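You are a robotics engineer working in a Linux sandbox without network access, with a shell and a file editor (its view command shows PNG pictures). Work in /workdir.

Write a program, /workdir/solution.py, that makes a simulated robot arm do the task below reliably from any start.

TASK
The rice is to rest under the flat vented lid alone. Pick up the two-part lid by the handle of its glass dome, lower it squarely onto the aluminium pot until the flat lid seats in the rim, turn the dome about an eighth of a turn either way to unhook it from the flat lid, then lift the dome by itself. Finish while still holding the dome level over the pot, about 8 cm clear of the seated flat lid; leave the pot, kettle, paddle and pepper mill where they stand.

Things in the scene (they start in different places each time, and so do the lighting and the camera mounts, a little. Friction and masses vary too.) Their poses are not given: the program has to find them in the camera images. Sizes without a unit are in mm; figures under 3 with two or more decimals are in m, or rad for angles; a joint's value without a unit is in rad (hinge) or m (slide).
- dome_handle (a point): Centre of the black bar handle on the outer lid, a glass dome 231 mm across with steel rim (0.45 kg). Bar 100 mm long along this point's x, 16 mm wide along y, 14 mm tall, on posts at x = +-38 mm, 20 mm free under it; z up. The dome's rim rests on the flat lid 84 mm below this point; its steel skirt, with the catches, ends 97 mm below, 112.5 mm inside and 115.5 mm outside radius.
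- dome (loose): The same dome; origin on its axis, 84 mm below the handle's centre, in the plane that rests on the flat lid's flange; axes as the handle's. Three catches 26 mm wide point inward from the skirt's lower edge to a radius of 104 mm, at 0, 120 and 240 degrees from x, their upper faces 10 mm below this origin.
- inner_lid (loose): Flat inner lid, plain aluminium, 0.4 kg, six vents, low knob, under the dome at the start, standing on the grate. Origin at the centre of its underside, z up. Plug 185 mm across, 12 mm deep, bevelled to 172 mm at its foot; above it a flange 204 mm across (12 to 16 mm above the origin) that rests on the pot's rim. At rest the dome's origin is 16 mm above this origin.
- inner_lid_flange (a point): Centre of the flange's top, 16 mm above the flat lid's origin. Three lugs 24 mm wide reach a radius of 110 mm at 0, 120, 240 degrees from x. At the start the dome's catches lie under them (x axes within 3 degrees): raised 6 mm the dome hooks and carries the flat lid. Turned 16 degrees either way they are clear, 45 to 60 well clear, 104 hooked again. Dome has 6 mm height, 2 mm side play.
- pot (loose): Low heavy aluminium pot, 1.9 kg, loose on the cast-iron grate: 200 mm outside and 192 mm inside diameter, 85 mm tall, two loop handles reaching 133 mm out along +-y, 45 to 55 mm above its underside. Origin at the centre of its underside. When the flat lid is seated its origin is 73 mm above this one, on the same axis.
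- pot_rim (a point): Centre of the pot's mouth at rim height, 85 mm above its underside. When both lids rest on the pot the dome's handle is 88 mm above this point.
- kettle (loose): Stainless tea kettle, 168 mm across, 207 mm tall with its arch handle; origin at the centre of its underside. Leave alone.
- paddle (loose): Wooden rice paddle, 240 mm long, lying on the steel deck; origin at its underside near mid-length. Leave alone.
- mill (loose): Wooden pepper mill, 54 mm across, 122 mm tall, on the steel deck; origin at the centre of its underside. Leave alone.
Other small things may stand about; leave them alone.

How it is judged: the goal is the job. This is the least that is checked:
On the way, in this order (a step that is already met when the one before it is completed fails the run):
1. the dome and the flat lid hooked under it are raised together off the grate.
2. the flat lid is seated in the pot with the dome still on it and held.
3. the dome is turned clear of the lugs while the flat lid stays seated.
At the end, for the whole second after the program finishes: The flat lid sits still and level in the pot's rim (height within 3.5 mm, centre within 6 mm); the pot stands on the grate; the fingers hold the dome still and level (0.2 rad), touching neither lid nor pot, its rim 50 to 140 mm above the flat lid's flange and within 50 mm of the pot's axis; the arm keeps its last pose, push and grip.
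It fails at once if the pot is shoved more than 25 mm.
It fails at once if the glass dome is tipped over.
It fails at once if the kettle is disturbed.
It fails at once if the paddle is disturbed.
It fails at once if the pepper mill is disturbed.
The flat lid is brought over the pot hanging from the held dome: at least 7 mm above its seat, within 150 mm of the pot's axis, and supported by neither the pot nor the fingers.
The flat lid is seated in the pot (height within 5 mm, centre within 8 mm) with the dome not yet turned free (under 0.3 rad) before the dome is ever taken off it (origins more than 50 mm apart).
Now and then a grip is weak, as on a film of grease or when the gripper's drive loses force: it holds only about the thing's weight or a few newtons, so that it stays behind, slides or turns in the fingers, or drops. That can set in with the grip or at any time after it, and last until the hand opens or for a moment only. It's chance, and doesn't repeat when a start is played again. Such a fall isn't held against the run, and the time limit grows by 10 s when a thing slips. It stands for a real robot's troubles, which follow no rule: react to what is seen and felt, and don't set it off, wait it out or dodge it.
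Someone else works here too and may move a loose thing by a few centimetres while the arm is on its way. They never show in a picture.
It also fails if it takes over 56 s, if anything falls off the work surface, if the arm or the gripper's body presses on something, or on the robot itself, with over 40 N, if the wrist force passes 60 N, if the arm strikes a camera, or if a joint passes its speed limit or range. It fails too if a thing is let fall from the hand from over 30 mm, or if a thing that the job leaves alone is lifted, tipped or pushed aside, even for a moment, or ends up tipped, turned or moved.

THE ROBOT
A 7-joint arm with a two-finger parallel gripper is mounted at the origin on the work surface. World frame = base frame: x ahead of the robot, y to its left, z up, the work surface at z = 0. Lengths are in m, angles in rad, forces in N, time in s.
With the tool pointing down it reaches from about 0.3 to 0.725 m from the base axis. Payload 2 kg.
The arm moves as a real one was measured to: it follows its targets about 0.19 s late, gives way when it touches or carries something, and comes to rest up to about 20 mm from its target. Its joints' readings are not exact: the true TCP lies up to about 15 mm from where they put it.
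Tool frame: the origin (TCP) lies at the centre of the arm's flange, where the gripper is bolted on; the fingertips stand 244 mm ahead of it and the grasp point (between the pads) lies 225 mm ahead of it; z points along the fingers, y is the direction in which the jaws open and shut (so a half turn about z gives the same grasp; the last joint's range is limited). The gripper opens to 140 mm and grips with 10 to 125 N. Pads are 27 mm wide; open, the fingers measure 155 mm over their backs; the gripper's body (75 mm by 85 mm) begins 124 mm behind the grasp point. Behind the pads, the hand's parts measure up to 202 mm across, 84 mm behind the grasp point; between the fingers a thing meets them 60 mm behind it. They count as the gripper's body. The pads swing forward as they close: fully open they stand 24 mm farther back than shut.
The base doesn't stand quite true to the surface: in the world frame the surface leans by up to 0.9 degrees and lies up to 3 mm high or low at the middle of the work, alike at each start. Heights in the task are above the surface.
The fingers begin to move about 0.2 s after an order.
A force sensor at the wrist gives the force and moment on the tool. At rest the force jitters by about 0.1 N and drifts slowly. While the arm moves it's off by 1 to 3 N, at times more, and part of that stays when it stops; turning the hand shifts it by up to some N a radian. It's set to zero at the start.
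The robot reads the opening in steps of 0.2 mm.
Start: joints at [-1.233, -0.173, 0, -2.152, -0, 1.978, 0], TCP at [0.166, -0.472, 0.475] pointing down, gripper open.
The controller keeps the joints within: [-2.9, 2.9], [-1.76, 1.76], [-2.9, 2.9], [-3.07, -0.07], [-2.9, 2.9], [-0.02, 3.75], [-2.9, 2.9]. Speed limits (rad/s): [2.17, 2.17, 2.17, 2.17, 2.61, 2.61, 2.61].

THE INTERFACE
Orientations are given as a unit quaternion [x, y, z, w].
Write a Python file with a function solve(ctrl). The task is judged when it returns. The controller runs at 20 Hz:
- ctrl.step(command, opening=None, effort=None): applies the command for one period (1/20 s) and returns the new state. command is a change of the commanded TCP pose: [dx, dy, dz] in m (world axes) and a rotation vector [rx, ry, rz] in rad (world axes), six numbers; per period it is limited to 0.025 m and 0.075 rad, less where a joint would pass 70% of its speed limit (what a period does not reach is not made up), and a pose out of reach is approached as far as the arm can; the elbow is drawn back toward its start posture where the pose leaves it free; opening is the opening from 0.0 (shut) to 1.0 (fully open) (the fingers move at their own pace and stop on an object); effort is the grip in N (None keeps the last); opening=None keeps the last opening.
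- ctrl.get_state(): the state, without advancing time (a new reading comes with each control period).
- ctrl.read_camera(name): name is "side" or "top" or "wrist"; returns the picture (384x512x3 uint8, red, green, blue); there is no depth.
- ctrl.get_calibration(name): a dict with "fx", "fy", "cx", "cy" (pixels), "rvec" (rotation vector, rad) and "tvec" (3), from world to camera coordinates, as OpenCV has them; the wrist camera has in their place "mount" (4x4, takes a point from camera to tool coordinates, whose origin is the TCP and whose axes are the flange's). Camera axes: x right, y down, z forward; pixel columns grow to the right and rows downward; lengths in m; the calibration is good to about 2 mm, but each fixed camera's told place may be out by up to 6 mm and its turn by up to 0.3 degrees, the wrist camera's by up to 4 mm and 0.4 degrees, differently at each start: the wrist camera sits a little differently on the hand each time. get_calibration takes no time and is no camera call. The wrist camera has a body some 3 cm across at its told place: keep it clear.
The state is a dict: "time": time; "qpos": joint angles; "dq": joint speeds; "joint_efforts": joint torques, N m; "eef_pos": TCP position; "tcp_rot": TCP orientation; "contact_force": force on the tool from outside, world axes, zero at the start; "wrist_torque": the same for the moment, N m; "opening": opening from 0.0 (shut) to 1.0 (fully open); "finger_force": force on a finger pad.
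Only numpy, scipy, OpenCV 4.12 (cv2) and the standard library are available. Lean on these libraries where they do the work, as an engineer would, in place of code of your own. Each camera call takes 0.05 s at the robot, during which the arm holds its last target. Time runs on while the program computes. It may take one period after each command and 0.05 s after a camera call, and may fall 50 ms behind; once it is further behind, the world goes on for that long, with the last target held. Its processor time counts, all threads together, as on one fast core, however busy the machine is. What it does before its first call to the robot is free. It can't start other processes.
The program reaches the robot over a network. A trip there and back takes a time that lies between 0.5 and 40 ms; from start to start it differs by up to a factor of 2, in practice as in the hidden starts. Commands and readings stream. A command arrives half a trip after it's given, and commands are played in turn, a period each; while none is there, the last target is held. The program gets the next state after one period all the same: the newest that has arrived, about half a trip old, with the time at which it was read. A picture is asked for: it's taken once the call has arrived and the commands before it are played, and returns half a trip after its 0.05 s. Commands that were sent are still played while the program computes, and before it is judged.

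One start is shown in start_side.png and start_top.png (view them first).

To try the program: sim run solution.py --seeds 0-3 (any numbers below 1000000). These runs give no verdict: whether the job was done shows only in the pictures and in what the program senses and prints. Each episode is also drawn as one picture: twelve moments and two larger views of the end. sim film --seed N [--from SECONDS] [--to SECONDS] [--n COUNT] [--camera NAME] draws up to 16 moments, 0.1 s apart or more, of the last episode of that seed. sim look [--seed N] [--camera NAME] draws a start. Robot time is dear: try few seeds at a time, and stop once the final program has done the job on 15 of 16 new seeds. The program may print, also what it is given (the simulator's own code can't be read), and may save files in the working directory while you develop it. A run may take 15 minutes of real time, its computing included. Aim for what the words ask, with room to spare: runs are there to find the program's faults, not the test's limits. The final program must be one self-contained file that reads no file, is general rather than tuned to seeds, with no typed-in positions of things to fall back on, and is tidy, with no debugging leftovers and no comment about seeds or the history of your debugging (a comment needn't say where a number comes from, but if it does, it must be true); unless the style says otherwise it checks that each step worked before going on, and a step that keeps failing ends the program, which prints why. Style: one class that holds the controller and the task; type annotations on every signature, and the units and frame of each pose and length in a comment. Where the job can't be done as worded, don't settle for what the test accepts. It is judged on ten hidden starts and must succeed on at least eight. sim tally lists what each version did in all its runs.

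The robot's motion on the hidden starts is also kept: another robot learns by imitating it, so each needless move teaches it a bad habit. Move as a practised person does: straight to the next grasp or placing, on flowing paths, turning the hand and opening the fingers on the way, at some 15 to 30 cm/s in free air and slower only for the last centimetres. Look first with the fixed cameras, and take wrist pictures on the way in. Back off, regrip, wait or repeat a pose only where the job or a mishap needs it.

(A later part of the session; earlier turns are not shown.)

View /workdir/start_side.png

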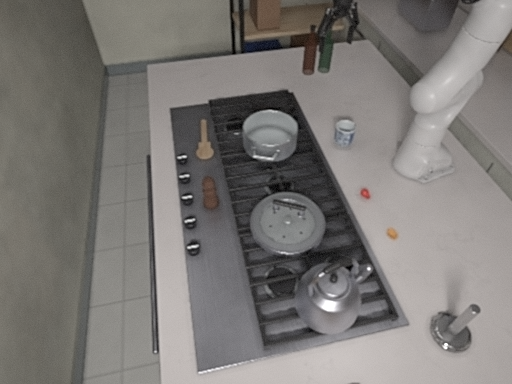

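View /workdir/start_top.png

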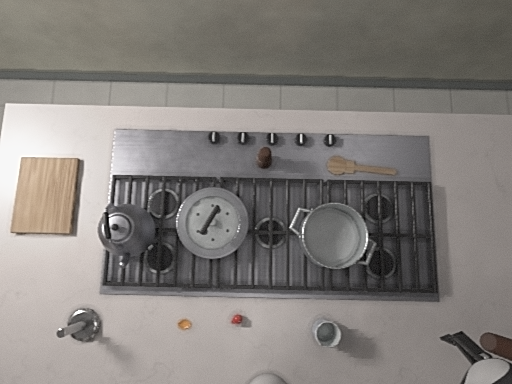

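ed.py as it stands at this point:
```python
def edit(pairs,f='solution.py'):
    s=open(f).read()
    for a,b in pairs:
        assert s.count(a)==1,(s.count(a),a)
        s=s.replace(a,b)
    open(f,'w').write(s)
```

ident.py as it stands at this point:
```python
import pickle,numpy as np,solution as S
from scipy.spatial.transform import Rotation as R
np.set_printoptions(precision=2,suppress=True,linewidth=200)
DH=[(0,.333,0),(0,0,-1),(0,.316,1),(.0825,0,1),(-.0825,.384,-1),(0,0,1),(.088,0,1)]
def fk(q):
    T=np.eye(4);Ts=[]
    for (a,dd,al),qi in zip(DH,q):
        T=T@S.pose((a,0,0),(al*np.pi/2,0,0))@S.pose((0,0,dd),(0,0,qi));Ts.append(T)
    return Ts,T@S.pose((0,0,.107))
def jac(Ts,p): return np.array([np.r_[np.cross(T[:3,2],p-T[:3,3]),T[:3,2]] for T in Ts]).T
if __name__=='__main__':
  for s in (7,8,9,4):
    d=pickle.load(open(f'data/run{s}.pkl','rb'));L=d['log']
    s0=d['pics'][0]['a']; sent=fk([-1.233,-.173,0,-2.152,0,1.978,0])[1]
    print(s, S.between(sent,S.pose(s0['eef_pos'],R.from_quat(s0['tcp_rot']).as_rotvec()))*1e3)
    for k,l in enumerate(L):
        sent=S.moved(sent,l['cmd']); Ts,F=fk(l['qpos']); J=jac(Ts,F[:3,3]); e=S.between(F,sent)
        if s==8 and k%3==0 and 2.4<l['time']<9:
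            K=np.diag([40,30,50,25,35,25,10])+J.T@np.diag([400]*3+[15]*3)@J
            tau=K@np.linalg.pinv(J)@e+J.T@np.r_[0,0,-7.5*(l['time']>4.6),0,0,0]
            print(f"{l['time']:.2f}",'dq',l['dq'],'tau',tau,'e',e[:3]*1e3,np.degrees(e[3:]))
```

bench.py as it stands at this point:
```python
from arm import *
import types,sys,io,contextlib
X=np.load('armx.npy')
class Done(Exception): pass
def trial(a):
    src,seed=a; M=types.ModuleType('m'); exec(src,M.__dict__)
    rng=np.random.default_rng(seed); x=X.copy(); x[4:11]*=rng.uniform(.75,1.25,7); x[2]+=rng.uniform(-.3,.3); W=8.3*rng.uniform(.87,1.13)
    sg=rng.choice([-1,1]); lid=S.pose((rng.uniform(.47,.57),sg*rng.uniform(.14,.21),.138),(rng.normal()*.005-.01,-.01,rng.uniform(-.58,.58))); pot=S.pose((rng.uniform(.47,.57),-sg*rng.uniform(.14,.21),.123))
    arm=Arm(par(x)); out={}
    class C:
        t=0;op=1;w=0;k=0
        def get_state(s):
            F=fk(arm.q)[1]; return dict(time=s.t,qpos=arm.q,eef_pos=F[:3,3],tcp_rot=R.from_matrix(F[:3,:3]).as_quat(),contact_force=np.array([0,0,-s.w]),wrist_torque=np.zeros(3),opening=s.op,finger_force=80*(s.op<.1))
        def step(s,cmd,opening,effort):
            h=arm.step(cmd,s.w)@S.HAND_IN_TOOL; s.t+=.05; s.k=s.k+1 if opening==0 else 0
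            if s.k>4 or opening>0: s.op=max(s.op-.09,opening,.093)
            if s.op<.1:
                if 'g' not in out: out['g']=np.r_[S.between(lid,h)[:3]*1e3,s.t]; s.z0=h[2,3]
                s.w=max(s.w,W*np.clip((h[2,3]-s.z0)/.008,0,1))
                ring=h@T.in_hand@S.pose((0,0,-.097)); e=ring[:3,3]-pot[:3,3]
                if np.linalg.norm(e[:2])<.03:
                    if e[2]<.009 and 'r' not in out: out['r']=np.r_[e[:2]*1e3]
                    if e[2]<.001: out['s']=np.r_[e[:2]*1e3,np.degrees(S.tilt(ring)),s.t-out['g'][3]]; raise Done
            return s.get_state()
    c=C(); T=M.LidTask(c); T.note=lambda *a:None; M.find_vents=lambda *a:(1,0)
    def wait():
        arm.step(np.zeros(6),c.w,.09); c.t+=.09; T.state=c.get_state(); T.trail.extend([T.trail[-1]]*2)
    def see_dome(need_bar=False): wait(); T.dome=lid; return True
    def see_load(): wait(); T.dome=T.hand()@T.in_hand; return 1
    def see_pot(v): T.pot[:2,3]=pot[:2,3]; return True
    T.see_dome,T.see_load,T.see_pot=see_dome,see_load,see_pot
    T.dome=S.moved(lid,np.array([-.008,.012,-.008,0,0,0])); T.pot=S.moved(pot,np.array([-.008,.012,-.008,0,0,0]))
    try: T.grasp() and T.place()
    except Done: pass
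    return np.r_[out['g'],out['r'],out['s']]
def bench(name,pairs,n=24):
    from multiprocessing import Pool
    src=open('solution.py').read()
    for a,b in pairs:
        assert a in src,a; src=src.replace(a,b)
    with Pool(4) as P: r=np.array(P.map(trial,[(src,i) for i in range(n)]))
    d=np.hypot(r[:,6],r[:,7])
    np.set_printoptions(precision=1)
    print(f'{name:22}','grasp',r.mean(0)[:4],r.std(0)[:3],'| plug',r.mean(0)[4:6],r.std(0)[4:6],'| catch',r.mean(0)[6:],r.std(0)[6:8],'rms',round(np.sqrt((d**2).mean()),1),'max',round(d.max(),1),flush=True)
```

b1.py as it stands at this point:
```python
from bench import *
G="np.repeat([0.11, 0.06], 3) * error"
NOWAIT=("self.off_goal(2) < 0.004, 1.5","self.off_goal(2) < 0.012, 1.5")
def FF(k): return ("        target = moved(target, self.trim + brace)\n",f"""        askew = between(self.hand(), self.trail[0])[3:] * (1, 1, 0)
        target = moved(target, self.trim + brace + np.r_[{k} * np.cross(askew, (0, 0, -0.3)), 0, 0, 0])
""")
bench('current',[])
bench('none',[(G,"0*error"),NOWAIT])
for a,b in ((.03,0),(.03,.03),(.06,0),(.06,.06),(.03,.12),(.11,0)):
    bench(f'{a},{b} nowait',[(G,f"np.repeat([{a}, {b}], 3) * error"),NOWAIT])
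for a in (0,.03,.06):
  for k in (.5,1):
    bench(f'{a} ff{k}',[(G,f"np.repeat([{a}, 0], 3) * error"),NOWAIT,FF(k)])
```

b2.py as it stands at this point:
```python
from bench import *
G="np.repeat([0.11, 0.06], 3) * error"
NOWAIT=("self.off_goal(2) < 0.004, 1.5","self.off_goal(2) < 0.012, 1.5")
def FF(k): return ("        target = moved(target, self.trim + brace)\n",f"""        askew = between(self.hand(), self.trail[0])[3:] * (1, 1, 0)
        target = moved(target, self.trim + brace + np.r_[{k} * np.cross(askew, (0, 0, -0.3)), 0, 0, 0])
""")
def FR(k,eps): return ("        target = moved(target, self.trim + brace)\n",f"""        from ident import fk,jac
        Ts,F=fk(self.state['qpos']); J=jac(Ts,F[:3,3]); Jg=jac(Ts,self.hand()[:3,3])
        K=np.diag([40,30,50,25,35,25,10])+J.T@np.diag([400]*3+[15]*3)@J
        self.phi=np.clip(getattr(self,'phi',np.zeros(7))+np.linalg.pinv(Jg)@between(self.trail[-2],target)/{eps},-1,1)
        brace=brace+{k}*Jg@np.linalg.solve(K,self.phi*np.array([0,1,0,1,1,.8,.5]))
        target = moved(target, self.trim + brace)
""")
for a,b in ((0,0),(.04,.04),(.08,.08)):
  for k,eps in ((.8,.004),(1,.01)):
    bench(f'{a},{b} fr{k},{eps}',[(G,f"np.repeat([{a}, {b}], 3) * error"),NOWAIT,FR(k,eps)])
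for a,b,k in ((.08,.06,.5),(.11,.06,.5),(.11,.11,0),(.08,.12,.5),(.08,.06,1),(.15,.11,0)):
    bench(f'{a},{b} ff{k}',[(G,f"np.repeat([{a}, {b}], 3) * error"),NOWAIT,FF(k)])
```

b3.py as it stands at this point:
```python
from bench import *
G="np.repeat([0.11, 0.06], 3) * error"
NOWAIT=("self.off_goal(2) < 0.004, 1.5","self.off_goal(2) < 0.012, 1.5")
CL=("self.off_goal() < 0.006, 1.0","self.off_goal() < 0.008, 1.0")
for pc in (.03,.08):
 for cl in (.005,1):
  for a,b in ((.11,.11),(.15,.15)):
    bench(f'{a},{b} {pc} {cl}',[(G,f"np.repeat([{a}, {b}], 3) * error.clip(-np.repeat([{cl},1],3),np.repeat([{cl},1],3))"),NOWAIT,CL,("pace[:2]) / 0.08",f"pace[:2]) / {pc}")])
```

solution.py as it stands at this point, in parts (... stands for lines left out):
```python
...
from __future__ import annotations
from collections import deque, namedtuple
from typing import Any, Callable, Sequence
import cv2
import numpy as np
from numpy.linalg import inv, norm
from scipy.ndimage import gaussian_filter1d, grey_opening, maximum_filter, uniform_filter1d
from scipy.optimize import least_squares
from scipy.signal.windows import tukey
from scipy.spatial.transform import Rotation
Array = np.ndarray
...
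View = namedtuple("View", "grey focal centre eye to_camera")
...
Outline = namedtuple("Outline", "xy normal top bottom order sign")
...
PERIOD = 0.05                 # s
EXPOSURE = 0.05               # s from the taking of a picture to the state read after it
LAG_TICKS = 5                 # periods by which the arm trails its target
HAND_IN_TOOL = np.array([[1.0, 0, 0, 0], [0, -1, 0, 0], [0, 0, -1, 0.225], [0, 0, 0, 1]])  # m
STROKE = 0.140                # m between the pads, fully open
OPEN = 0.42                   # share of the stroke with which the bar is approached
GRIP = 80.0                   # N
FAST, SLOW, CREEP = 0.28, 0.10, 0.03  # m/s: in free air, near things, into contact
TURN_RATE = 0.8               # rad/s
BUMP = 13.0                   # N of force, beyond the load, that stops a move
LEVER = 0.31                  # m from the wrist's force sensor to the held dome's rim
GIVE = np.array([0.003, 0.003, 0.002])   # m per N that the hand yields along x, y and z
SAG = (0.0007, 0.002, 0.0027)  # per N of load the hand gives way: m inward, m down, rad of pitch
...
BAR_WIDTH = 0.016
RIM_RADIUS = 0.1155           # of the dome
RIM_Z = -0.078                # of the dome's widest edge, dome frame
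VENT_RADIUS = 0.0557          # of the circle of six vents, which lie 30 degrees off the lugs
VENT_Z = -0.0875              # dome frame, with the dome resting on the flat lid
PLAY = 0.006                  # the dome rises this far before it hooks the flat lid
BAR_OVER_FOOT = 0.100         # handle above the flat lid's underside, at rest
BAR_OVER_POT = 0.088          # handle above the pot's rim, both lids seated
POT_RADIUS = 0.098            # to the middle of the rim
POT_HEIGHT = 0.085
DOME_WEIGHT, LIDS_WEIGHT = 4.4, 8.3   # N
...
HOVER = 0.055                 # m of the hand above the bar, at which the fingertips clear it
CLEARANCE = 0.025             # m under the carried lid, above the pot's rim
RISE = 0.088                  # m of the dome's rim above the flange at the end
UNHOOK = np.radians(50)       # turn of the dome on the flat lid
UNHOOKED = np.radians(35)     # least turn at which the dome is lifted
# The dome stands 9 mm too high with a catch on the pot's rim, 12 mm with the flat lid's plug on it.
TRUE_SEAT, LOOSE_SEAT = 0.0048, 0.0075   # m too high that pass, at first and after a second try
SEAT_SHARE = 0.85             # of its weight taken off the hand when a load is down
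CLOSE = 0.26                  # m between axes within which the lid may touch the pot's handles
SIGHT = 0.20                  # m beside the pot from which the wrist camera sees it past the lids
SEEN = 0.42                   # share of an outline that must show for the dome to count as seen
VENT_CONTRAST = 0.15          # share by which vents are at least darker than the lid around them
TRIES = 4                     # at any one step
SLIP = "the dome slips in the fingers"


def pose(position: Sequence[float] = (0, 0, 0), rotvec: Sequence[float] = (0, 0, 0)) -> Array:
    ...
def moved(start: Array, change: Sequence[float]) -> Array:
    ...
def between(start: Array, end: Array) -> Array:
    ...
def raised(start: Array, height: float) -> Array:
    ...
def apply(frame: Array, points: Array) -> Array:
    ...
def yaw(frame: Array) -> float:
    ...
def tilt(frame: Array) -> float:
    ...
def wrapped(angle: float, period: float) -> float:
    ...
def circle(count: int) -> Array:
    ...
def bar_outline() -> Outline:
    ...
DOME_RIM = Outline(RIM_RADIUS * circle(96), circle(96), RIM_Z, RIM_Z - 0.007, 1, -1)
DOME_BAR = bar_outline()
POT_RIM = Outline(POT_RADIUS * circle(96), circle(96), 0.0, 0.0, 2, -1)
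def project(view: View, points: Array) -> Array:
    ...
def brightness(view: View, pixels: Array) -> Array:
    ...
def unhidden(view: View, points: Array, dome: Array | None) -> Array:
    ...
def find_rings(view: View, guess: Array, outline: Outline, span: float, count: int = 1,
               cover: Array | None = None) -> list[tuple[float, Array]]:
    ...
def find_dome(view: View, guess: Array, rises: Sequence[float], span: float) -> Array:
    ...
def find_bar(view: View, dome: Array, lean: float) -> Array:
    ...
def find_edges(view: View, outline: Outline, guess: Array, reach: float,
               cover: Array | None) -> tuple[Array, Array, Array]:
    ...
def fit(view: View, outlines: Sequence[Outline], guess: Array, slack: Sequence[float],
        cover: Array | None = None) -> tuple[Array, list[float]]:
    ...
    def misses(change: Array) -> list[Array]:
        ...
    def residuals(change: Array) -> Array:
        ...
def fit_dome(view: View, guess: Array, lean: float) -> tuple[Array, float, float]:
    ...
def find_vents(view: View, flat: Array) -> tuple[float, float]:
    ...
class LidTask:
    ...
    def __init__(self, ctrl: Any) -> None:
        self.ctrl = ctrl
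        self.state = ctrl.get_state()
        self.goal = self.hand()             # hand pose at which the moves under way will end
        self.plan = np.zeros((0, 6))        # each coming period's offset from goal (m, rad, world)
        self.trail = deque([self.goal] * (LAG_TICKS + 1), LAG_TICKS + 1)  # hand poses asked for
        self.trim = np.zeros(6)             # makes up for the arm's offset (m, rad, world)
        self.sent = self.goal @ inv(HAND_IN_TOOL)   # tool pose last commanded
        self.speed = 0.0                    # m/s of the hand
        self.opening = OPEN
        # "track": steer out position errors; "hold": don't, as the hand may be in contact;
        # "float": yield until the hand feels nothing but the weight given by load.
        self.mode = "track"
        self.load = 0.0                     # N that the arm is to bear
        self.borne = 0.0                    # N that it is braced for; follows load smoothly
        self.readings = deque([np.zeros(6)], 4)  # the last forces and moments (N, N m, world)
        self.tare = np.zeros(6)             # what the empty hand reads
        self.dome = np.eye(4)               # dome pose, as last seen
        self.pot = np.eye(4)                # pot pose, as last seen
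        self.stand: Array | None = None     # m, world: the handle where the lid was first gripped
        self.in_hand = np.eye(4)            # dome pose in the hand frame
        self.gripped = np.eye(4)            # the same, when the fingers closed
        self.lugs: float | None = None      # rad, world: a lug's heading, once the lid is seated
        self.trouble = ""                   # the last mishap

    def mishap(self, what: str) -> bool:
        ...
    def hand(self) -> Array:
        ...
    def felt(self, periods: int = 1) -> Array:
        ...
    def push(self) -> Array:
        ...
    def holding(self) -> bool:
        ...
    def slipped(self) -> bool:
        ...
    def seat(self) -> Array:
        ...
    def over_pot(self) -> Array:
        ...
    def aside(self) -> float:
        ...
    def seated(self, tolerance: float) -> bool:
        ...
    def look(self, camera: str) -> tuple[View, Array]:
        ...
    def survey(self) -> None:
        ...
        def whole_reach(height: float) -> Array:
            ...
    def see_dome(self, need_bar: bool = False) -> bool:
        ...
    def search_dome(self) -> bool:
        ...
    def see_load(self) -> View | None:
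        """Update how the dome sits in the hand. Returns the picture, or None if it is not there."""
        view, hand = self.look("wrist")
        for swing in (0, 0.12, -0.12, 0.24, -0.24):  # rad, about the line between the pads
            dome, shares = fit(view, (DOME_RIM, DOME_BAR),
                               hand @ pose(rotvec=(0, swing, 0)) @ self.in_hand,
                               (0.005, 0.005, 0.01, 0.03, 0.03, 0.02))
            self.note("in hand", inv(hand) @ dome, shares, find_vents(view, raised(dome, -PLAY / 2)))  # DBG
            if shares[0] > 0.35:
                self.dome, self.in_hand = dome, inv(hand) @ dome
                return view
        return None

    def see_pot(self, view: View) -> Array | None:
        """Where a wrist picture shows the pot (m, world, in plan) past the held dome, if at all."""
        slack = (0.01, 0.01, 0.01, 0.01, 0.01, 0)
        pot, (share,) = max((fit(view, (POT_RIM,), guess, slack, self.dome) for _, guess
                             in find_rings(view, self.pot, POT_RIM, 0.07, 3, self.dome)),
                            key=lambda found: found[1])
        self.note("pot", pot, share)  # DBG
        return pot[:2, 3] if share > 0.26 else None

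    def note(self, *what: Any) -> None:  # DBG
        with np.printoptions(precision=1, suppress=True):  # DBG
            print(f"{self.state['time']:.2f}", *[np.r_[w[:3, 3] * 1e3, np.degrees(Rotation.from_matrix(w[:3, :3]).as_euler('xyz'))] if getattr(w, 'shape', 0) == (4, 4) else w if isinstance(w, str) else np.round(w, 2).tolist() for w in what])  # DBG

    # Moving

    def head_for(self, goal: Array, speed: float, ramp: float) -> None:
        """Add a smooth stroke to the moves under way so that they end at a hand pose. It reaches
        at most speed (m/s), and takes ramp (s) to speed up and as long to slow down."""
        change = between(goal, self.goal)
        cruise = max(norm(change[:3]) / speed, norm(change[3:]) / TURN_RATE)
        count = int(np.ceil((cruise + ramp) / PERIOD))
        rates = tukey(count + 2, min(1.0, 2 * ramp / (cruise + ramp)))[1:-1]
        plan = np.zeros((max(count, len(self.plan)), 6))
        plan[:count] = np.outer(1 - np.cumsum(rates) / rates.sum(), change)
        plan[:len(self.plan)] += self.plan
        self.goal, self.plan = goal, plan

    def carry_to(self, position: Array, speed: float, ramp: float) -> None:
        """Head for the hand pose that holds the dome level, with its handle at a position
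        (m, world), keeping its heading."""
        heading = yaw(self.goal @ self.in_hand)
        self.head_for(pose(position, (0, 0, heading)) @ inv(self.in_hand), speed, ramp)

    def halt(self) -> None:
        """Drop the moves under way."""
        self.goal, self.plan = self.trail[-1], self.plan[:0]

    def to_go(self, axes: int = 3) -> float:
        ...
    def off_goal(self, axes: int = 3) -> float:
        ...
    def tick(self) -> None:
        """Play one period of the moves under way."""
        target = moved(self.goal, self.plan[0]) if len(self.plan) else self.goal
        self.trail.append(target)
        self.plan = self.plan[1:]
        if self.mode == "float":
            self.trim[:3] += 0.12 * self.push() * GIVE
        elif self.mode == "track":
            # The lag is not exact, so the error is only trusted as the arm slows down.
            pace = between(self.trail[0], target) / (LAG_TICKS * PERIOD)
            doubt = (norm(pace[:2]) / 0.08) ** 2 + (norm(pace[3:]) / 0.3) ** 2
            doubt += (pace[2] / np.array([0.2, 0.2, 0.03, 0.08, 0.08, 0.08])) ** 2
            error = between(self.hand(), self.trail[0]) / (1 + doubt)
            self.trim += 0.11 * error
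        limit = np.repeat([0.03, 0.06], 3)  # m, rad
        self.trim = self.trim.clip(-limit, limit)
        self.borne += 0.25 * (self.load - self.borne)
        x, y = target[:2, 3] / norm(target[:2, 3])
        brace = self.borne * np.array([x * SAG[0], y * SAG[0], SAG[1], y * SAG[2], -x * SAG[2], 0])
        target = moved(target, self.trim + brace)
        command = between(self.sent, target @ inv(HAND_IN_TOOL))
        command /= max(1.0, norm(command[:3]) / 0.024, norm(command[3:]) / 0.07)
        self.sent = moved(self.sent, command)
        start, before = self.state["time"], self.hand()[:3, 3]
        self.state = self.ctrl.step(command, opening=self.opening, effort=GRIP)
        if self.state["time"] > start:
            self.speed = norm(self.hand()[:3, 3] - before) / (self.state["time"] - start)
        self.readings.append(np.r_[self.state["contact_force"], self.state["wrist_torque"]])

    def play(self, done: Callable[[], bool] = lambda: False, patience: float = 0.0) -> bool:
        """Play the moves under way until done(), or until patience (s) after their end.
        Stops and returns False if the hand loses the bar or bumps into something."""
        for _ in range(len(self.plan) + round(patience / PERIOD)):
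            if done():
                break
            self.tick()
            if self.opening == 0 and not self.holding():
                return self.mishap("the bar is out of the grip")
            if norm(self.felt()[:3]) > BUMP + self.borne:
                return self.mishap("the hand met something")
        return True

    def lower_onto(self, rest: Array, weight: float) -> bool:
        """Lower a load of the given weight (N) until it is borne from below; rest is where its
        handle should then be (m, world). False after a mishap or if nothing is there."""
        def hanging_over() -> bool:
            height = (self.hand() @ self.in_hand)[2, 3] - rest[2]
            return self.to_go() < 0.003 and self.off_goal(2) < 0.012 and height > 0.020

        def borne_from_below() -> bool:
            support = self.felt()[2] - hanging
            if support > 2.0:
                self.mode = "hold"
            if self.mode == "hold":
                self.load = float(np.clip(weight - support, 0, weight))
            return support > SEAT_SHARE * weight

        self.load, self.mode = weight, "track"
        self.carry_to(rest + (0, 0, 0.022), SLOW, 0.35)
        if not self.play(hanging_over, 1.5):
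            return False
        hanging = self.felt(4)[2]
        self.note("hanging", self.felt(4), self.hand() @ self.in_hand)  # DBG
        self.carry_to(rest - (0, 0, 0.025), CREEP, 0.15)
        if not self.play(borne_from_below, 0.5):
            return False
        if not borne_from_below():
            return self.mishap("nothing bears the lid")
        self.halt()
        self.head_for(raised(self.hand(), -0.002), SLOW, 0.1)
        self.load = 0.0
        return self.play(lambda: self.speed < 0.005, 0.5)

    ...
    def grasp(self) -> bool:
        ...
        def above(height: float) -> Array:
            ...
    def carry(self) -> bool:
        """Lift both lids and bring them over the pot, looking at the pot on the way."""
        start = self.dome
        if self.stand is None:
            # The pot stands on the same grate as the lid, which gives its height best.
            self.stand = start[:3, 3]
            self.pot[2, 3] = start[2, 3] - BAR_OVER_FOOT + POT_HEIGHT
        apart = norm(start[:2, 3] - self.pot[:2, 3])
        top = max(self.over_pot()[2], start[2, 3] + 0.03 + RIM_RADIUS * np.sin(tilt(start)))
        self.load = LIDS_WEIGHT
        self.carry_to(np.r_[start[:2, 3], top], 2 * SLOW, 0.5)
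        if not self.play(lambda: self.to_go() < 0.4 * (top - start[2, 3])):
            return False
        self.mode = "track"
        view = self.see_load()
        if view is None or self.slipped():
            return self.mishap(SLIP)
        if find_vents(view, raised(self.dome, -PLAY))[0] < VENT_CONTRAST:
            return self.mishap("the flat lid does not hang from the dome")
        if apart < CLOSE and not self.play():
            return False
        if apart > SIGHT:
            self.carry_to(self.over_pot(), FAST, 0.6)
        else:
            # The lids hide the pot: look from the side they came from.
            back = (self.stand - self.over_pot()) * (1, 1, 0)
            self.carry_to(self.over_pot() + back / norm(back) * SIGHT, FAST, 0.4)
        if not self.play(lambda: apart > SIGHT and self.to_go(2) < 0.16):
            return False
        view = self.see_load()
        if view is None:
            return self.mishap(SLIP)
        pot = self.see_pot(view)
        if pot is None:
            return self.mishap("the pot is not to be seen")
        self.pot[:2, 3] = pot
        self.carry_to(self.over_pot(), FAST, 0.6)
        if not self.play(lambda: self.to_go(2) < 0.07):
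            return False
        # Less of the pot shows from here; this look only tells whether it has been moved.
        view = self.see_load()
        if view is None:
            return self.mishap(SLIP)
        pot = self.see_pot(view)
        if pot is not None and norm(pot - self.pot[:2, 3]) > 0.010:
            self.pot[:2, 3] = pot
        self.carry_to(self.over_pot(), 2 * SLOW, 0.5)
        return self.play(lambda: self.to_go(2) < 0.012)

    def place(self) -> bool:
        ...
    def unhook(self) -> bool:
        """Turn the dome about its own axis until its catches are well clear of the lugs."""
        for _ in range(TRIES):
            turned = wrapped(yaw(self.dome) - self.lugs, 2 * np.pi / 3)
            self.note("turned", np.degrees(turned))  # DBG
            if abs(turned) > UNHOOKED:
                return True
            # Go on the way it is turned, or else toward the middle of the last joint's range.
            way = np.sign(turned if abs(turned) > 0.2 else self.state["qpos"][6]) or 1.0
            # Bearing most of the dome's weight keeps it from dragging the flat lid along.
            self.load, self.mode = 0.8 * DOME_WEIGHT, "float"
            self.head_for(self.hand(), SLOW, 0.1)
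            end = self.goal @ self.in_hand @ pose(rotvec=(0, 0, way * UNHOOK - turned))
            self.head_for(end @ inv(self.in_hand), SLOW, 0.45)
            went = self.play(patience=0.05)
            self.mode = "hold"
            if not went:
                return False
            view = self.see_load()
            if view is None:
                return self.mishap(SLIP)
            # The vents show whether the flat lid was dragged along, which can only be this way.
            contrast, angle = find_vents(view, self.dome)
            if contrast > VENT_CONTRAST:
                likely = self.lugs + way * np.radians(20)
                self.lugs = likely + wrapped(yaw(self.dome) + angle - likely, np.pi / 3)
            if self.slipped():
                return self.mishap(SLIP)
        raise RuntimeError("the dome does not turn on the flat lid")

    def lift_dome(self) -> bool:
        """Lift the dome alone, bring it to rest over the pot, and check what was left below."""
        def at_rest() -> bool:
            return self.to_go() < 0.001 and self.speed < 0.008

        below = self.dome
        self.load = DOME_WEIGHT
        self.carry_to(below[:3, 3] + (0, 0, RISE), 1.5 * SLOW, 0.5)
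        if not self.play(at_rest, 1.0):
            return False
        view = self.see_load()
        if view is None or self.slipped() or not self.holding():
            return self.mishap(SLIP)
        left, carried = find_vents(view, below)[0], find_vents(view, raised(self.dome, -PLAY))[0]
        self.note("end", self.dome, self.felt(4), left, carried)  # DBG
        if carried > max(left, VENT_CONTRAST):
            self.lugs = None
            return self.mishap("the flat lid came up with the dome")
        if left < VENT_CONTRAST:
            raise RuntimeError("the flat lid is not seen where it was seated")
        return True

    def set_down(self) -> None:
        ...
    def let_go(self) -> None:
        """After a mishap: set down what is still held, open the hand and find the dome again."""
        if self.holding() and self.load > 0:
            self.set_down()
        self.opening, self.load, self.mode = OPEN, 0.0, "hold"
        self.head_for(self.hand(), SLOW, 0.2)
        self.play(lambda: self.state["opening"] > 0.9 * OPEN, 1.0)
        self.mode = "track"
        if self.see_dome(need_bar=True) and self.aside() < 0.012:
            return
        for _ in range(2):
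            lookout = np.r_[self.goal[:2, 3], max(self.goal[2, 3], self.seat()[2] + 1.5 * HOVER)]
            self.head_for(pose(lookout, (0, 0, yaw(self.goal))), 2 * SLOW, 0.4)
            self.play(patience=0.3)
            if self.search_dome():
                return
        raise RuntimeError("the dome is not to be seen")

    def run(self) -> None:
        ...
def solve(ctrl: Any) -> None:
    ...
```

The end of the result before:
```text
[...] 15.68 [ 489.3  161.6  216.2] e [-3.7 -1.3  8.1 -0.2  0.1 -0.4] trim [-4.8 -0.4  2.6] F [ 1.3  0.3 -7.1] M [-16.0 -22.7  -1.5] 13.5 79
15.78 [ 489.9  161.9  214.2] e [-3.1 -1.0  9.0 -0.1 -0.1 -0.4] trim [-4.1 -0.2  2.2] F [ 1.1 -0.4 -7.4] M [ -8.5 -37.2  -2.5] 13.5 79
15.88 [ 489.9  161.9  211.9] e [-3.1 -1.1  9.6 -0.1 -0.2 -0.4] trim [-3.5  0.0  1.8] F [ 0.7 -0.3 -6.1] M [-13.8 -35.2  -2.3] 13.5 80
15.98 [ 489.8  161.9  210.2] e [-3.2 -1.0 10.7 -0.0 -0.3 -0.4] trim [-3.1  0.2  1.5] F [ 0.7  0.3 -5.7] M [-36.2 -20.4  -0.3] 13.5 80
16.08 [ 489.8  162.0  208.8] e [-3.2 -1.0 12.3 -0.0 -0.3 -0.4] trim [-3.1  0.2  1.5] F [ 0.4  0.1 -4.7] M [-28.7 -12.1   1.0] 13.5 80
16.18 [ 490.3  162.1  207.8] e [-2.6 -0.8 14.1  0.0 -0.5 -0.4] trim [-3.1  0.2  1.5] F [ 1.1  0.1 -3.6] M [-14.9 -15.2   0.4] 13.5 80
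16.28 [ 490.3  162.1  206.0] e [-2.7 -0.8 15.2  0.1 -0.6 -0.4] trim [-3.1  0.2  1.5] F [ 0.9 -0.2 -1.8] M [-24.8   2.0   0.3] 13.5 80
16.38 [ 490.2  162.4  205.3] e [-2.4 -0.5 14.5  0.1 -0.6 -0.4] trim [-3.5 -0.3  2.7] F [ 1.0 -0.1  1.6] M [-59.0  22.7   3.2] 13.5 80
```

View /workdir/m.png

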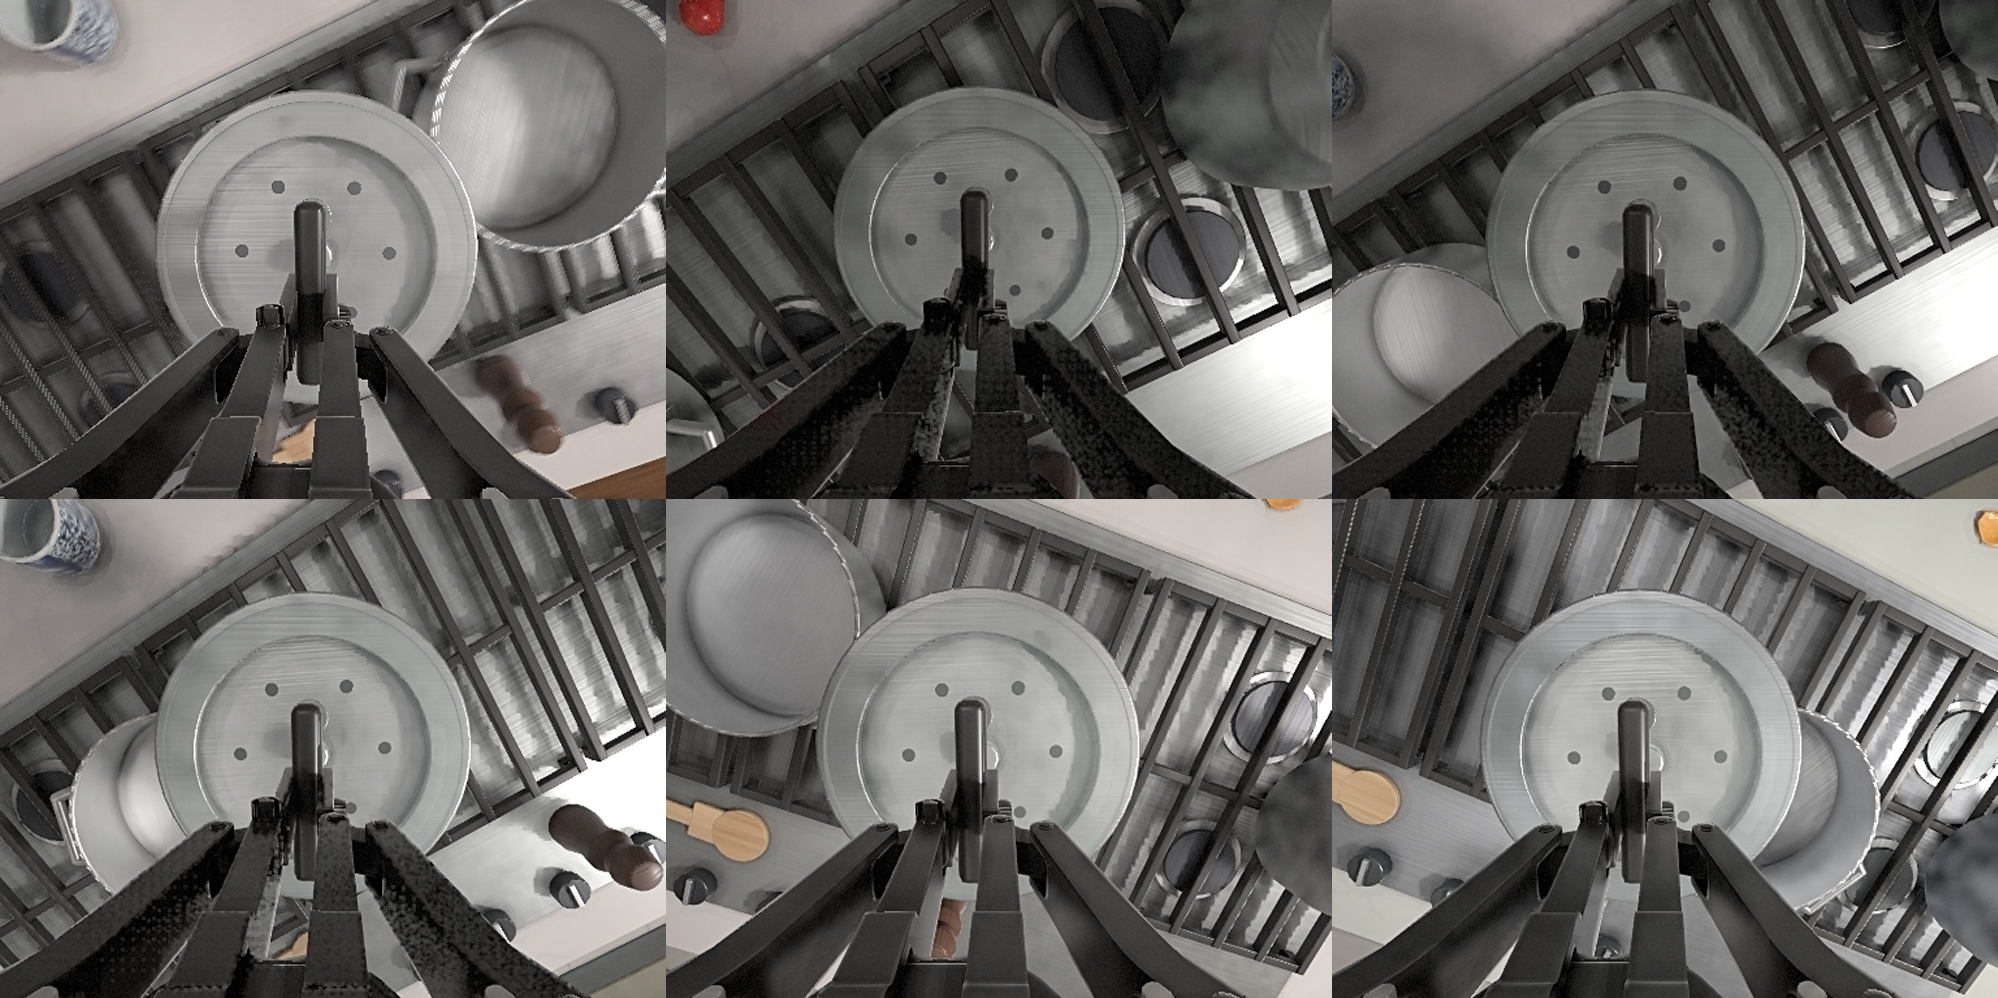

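```bash
cd /workdir; python3 - <<'E'
from ed import edit
s=open('solution.py').read()
a=s.index("        if apart < CLOSE and"); b=s.index("    def place")
s=s[:a]+'''        if apart < CLOSE and not self.play():
            return False
        back = (self.stand - self.over_pot()) * (1, 1, 0)
        if apart > SIGHT + 0.02:
            self.carry_to(self.over_pot(), FAST, 0.6, self.turn_to_see(self.over_pot() - start[:3, 3]))
            came = self.play(lambda: self.off_goal(2) < SIGHT + 0.01)
        else:
            # The lids hide the pot: look from the side they came from.
            lookout = self.over_pot() + back / norm(back) * SIGHT
            self.carry_to(lookout, FAST, 0.4, self.turn_to_see(-back))
            came = self.play(patience=0.2)
        if not came:
            return False
        view = self.see_load()
        if view is None:
            return self.mishap(SLIP)
        if not self.see_pot(view):
            return self.mishap("the pot is not to be seen")
        self.carry_to(self.over_pot(), 2 * SLOW, 0.5)
        return self.play(lambda: self.to_go(2) < 0.012)

'''+s[b:]
open('solution.py','w').write(s)
edit([
('''    def see_pot(self, view: View) -> Array | None:
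        """Where a wrist picture shows the pot (m, world, in plan) past the held dome, if at all."""''','''    def see_pot(self, view: View) -> bool:
        """Update the pot's place from a wrist picture, past the held dome; False if not seen."""'''),
("""        return pot[:2, 3] if share > 0.26 else None
""",'''        if share > 0.22:
            self.pot[:2, 3] = pot[:2, 3]
        return share > 0.22

    def turn_to_see(self, toward: Array) -> float:
        """The least turn (rad, about z) after which the fingers' links don't hide a pot that lies
        in the direction toward (world): it must lie beside the hand, a little on the camera's side."""
        bearing = wrapped(np.arctan2(toward[1], toward[0]) - yaw(self.goal), 2 * np.pi)
        return -np.sign(bearing) * max(0.0, np.radians(100) - abs(bearing))
'''),
('''speed: float, ramp: float) -> None:
        """Head for the hand pose that holds the dome level, with its handle at a position
        (m, world), keeping its heading."""
        heading = yaw(self.goal @ self.in_hand)
''','''speed: float, ramp: float, turn: float = 0.0) -> None:
        """Head for the hand pose that holds the dome level, with its handle at a position
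        (m, world), turning it by turn (rad, about z) on the way."""
        heading = yaw(self.goal @ self.in_hand) + turn
'''),
("SIGHT = 0.20 ","SIGHT = 0.14 "),
("self.push() * GIVE","self.push().clip(-2, 2) * GIVE"),
("        self.head_for(raised(self.hand(), -0.002), SLOW, 0.1)\n","        self.head_for(raised(self.goal, self.hand()[2, 3] - self.goal[2, 3] - 0.002), SLOW, 0.1)\n"),
("            self.head_for(self.hand(), SLOW, 0.1)\n",""),
("        self.head_for(self.hand(), SLOW, 0.2)\n",""),
("""                return self.mishap("the hand met something")
""","""                self.mishap("the hand met something")
                self.head_for(self.hand(), FAST, 0.1)
                return False
"""),
("            if shares[0] > 0.35:","            if shares[0] > SEEN:"),
("""        for swing in (0,""","""        if not self.holding():
            return None
        for swing in (0,"""),
("""        if not self.play(at_rest, 1.0):""","""        self.mode = "track"
        if not self.play():
            return False
        self.mode = "hold"
        if not self.play(lambda: self.speed < 0.008, 1.0):"""),
("""        def at_rest() -> bool:
            return self.to_go() < 0.001 and self.speed < 0.008

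""",""),
])
s=open('bench.py').read()
s=s.replace("if e[2]<.009 and 'r' not in out","if e[2]<.001 and 'r' not in out").replace("if e[2]<.001: out['s']","if e[2]<-.007: out['s']").replace('| plug','| catch').replace("'| catch',r.mean(0)[6:]","'| seat',r.mean(0)[6:]").replace("d=np.hypot(r[:,6],r[:,7])","d=np.maximum(np.hypot(r[:,6],r[:,7]),np.hypot(r[:,4],r[:,5]))")
open('bench.py','w').write(s)
E
cat > b4.py <<'E'
from bench import *
G="0.11 * error"
def FF(k): return ("        target = moved(target, self.trim + brace)\n",f"""        askew = between(self.hand(), self.trail[0])[3:] * (1, 1, 0)
        target = moved(target, self.trim + brace + np.r_[{k} * np.cross(askew, (0, 0, -0.3)), 0, 0, 0])
""")
def FR(k,eps): return ("        target = moved(target, self.trim + brace)\n",f"""        from ident import fk,jac
        Ts,F=fk(self.state['qpos']); J=jac(Ts,F[:3,3]); Jg=jac(Ts,self.hand()[:3,3])
        K=np.diag([40,30,50,25,35,25,10])+J.T@np.diag([400]*3+[15]*3)@J
        self.phi=np.clip(getattr(self,'phi',np.zeros(7))+np.linalg.pinv(Jg)@between(self.trail[-2],target)/{eps},-1,1)
        brace=brace+{k}*Jg@np.linalg.solve(K,self.phi*np.array([0,1,0,1,1,.8,.5]))
        target = moved(target, self.trim + brace)
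""")
g=lambda a,b:(G,f"np.repeat([{a}, {b}], 3) * error")
bench('current',[])
for a,b in ((.08,.08),(.06,.06),(.08,.03),(.11,.03),(.06,.11)): bench(f'{a},{b}',[g(a,b)])
for a,b,k in ((.06,.03,.5),(.06,.06,.5),(.04,.06,1),(.06,0,1),(.04,.11,.5)): bench(f'{a},{b} ff{k}',[g(a,b),FF(k)])
for a,b in ((.04,.04),(.08,.08)): bench(f'{a},{b} fr',[g(a,b),FR(.85,.007)])
E
export OMP_NUM_THREADS=1 OPENBLAS_NUM_THREADS=1;  python3 b4.py
```

```text
current                grasp [ 2.6  1.6 -2.9  4.2] [1.  1.8 1. ] | catch [0.  1.6] [1.9 1.1] | seat [1.  1.5 0.5 3.9] [2.7 1.3] rms 3.9 max 8.0
0.08,0.08              grasp [ 2.4  1.8 -1.5  4.2] [1.  1.8 0.7] | catch [-0.8  2. ] [2.4 1.1] | seat [-0.3  1.8  0.6  3.9] [2.2 0.9] rms 3.8 max 7.1
0.06,0.06              grasp [ 1.8  2.2 -0.8  4.1] [1.  1.6 0.6] | catch [-1.4  2.6] [2.6 1.2] | seat [-1.2  2.2  0.7  3.9] [1.9 0.9] rms 4.2 max 6.3
0.08,0.03              grasp [ 2.4  1.6 -1.2  4.2] [0.9 1.3 0.7] | catch [-1.2  2.5] [2.5 1.3] | seat [-0.6  2.3  1.   3.9] [1.8 0.7] rms 3.9 max 6.5
0.11,0.03              grasp [ 2.6  1.1 -2.4  4.2] [0.9 1.  1. ] | catch [-0.6  1.6] [2.6 1.4] | seat [0.7 2.1 1.  3.9] [2.  0.8] rms 3.8 max 7.0
0.06,0.11              grasp [ 1.8  2.2 -1.   4.1] [1.  1.7 0.6] | catch [-0.9  2.4] [2.5 1.1] | seat [-0.8  2.1  0.5  3.9] [2.  0.9] rms 4.1 max 6.7
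0.06,0.03 ff0.5        grasp [ 2.5  0.3 -0.7  4.1] [0.9 1.2 0.6] | catch [-1.7  0.6] [2.7 2. ] | seat [0.6 2.  1.  3.9] [1.8 0.8] rms 4.1 max 7.3
0.06,0.06 ff0.5        grasp [ 2.4  0.7 -0.9  4.1] [0.9 1.5 0.6] | catch [-1.8  0.4] [2.7 2. ] | seat [1.  2.2 0.8 3.9] [2.  0.9] rms 4.2 max 6.6
0.04,0.06 ff1          grasp [ 2.2 -0.9 -0.7  4.1] [1.1 1.  0.6] | catch [-1.6 -0.2] [1.7 2.2] | seat [1.9 2.2 0.8 3.8] [1.7 1.1] rms 4.0 max 6.4
0.06,0 ff1             grasp [ 3.5 -2.1 -0.5  4.2] [1.3 0.9 0.6] | catch [-1.3 -0.3] [1.8 1.6] | seat [1.5 1.4 1.5 3.8] [1.2 0.9] rms 3.3 max 6.2
0.04,0.11 ff0.5        grasp [ 1.3  1.3 -0.7  4.1] [0.9 1.3 0.5] | catch [-1.5  1.2] [2.8 2.2] | seat [1.1 2.8 0.5 3.9] [2.1 1. ] rms 4.6 max 6.7
0.04,0.04 fr           grasp [ 0.3  1.5 -4.5  4. ] [0.8 1.2 0.5] | catch [-0.  2.] [1.5 1. ] | seat [-0.4  1.6  0.4  3.7] [1.2 0.7] rms 2.7 max 4.6
0.08,0.08 fr           grasp [ 0.6  1.4 -4.   4. ] [0.7 1.1 0.5] | catch [0.3 1.1] [1.2 0.9] | seat [-0.4  0.8  0.2  3.8] [0.6 0.6] rms 1.9 max 4.1
```

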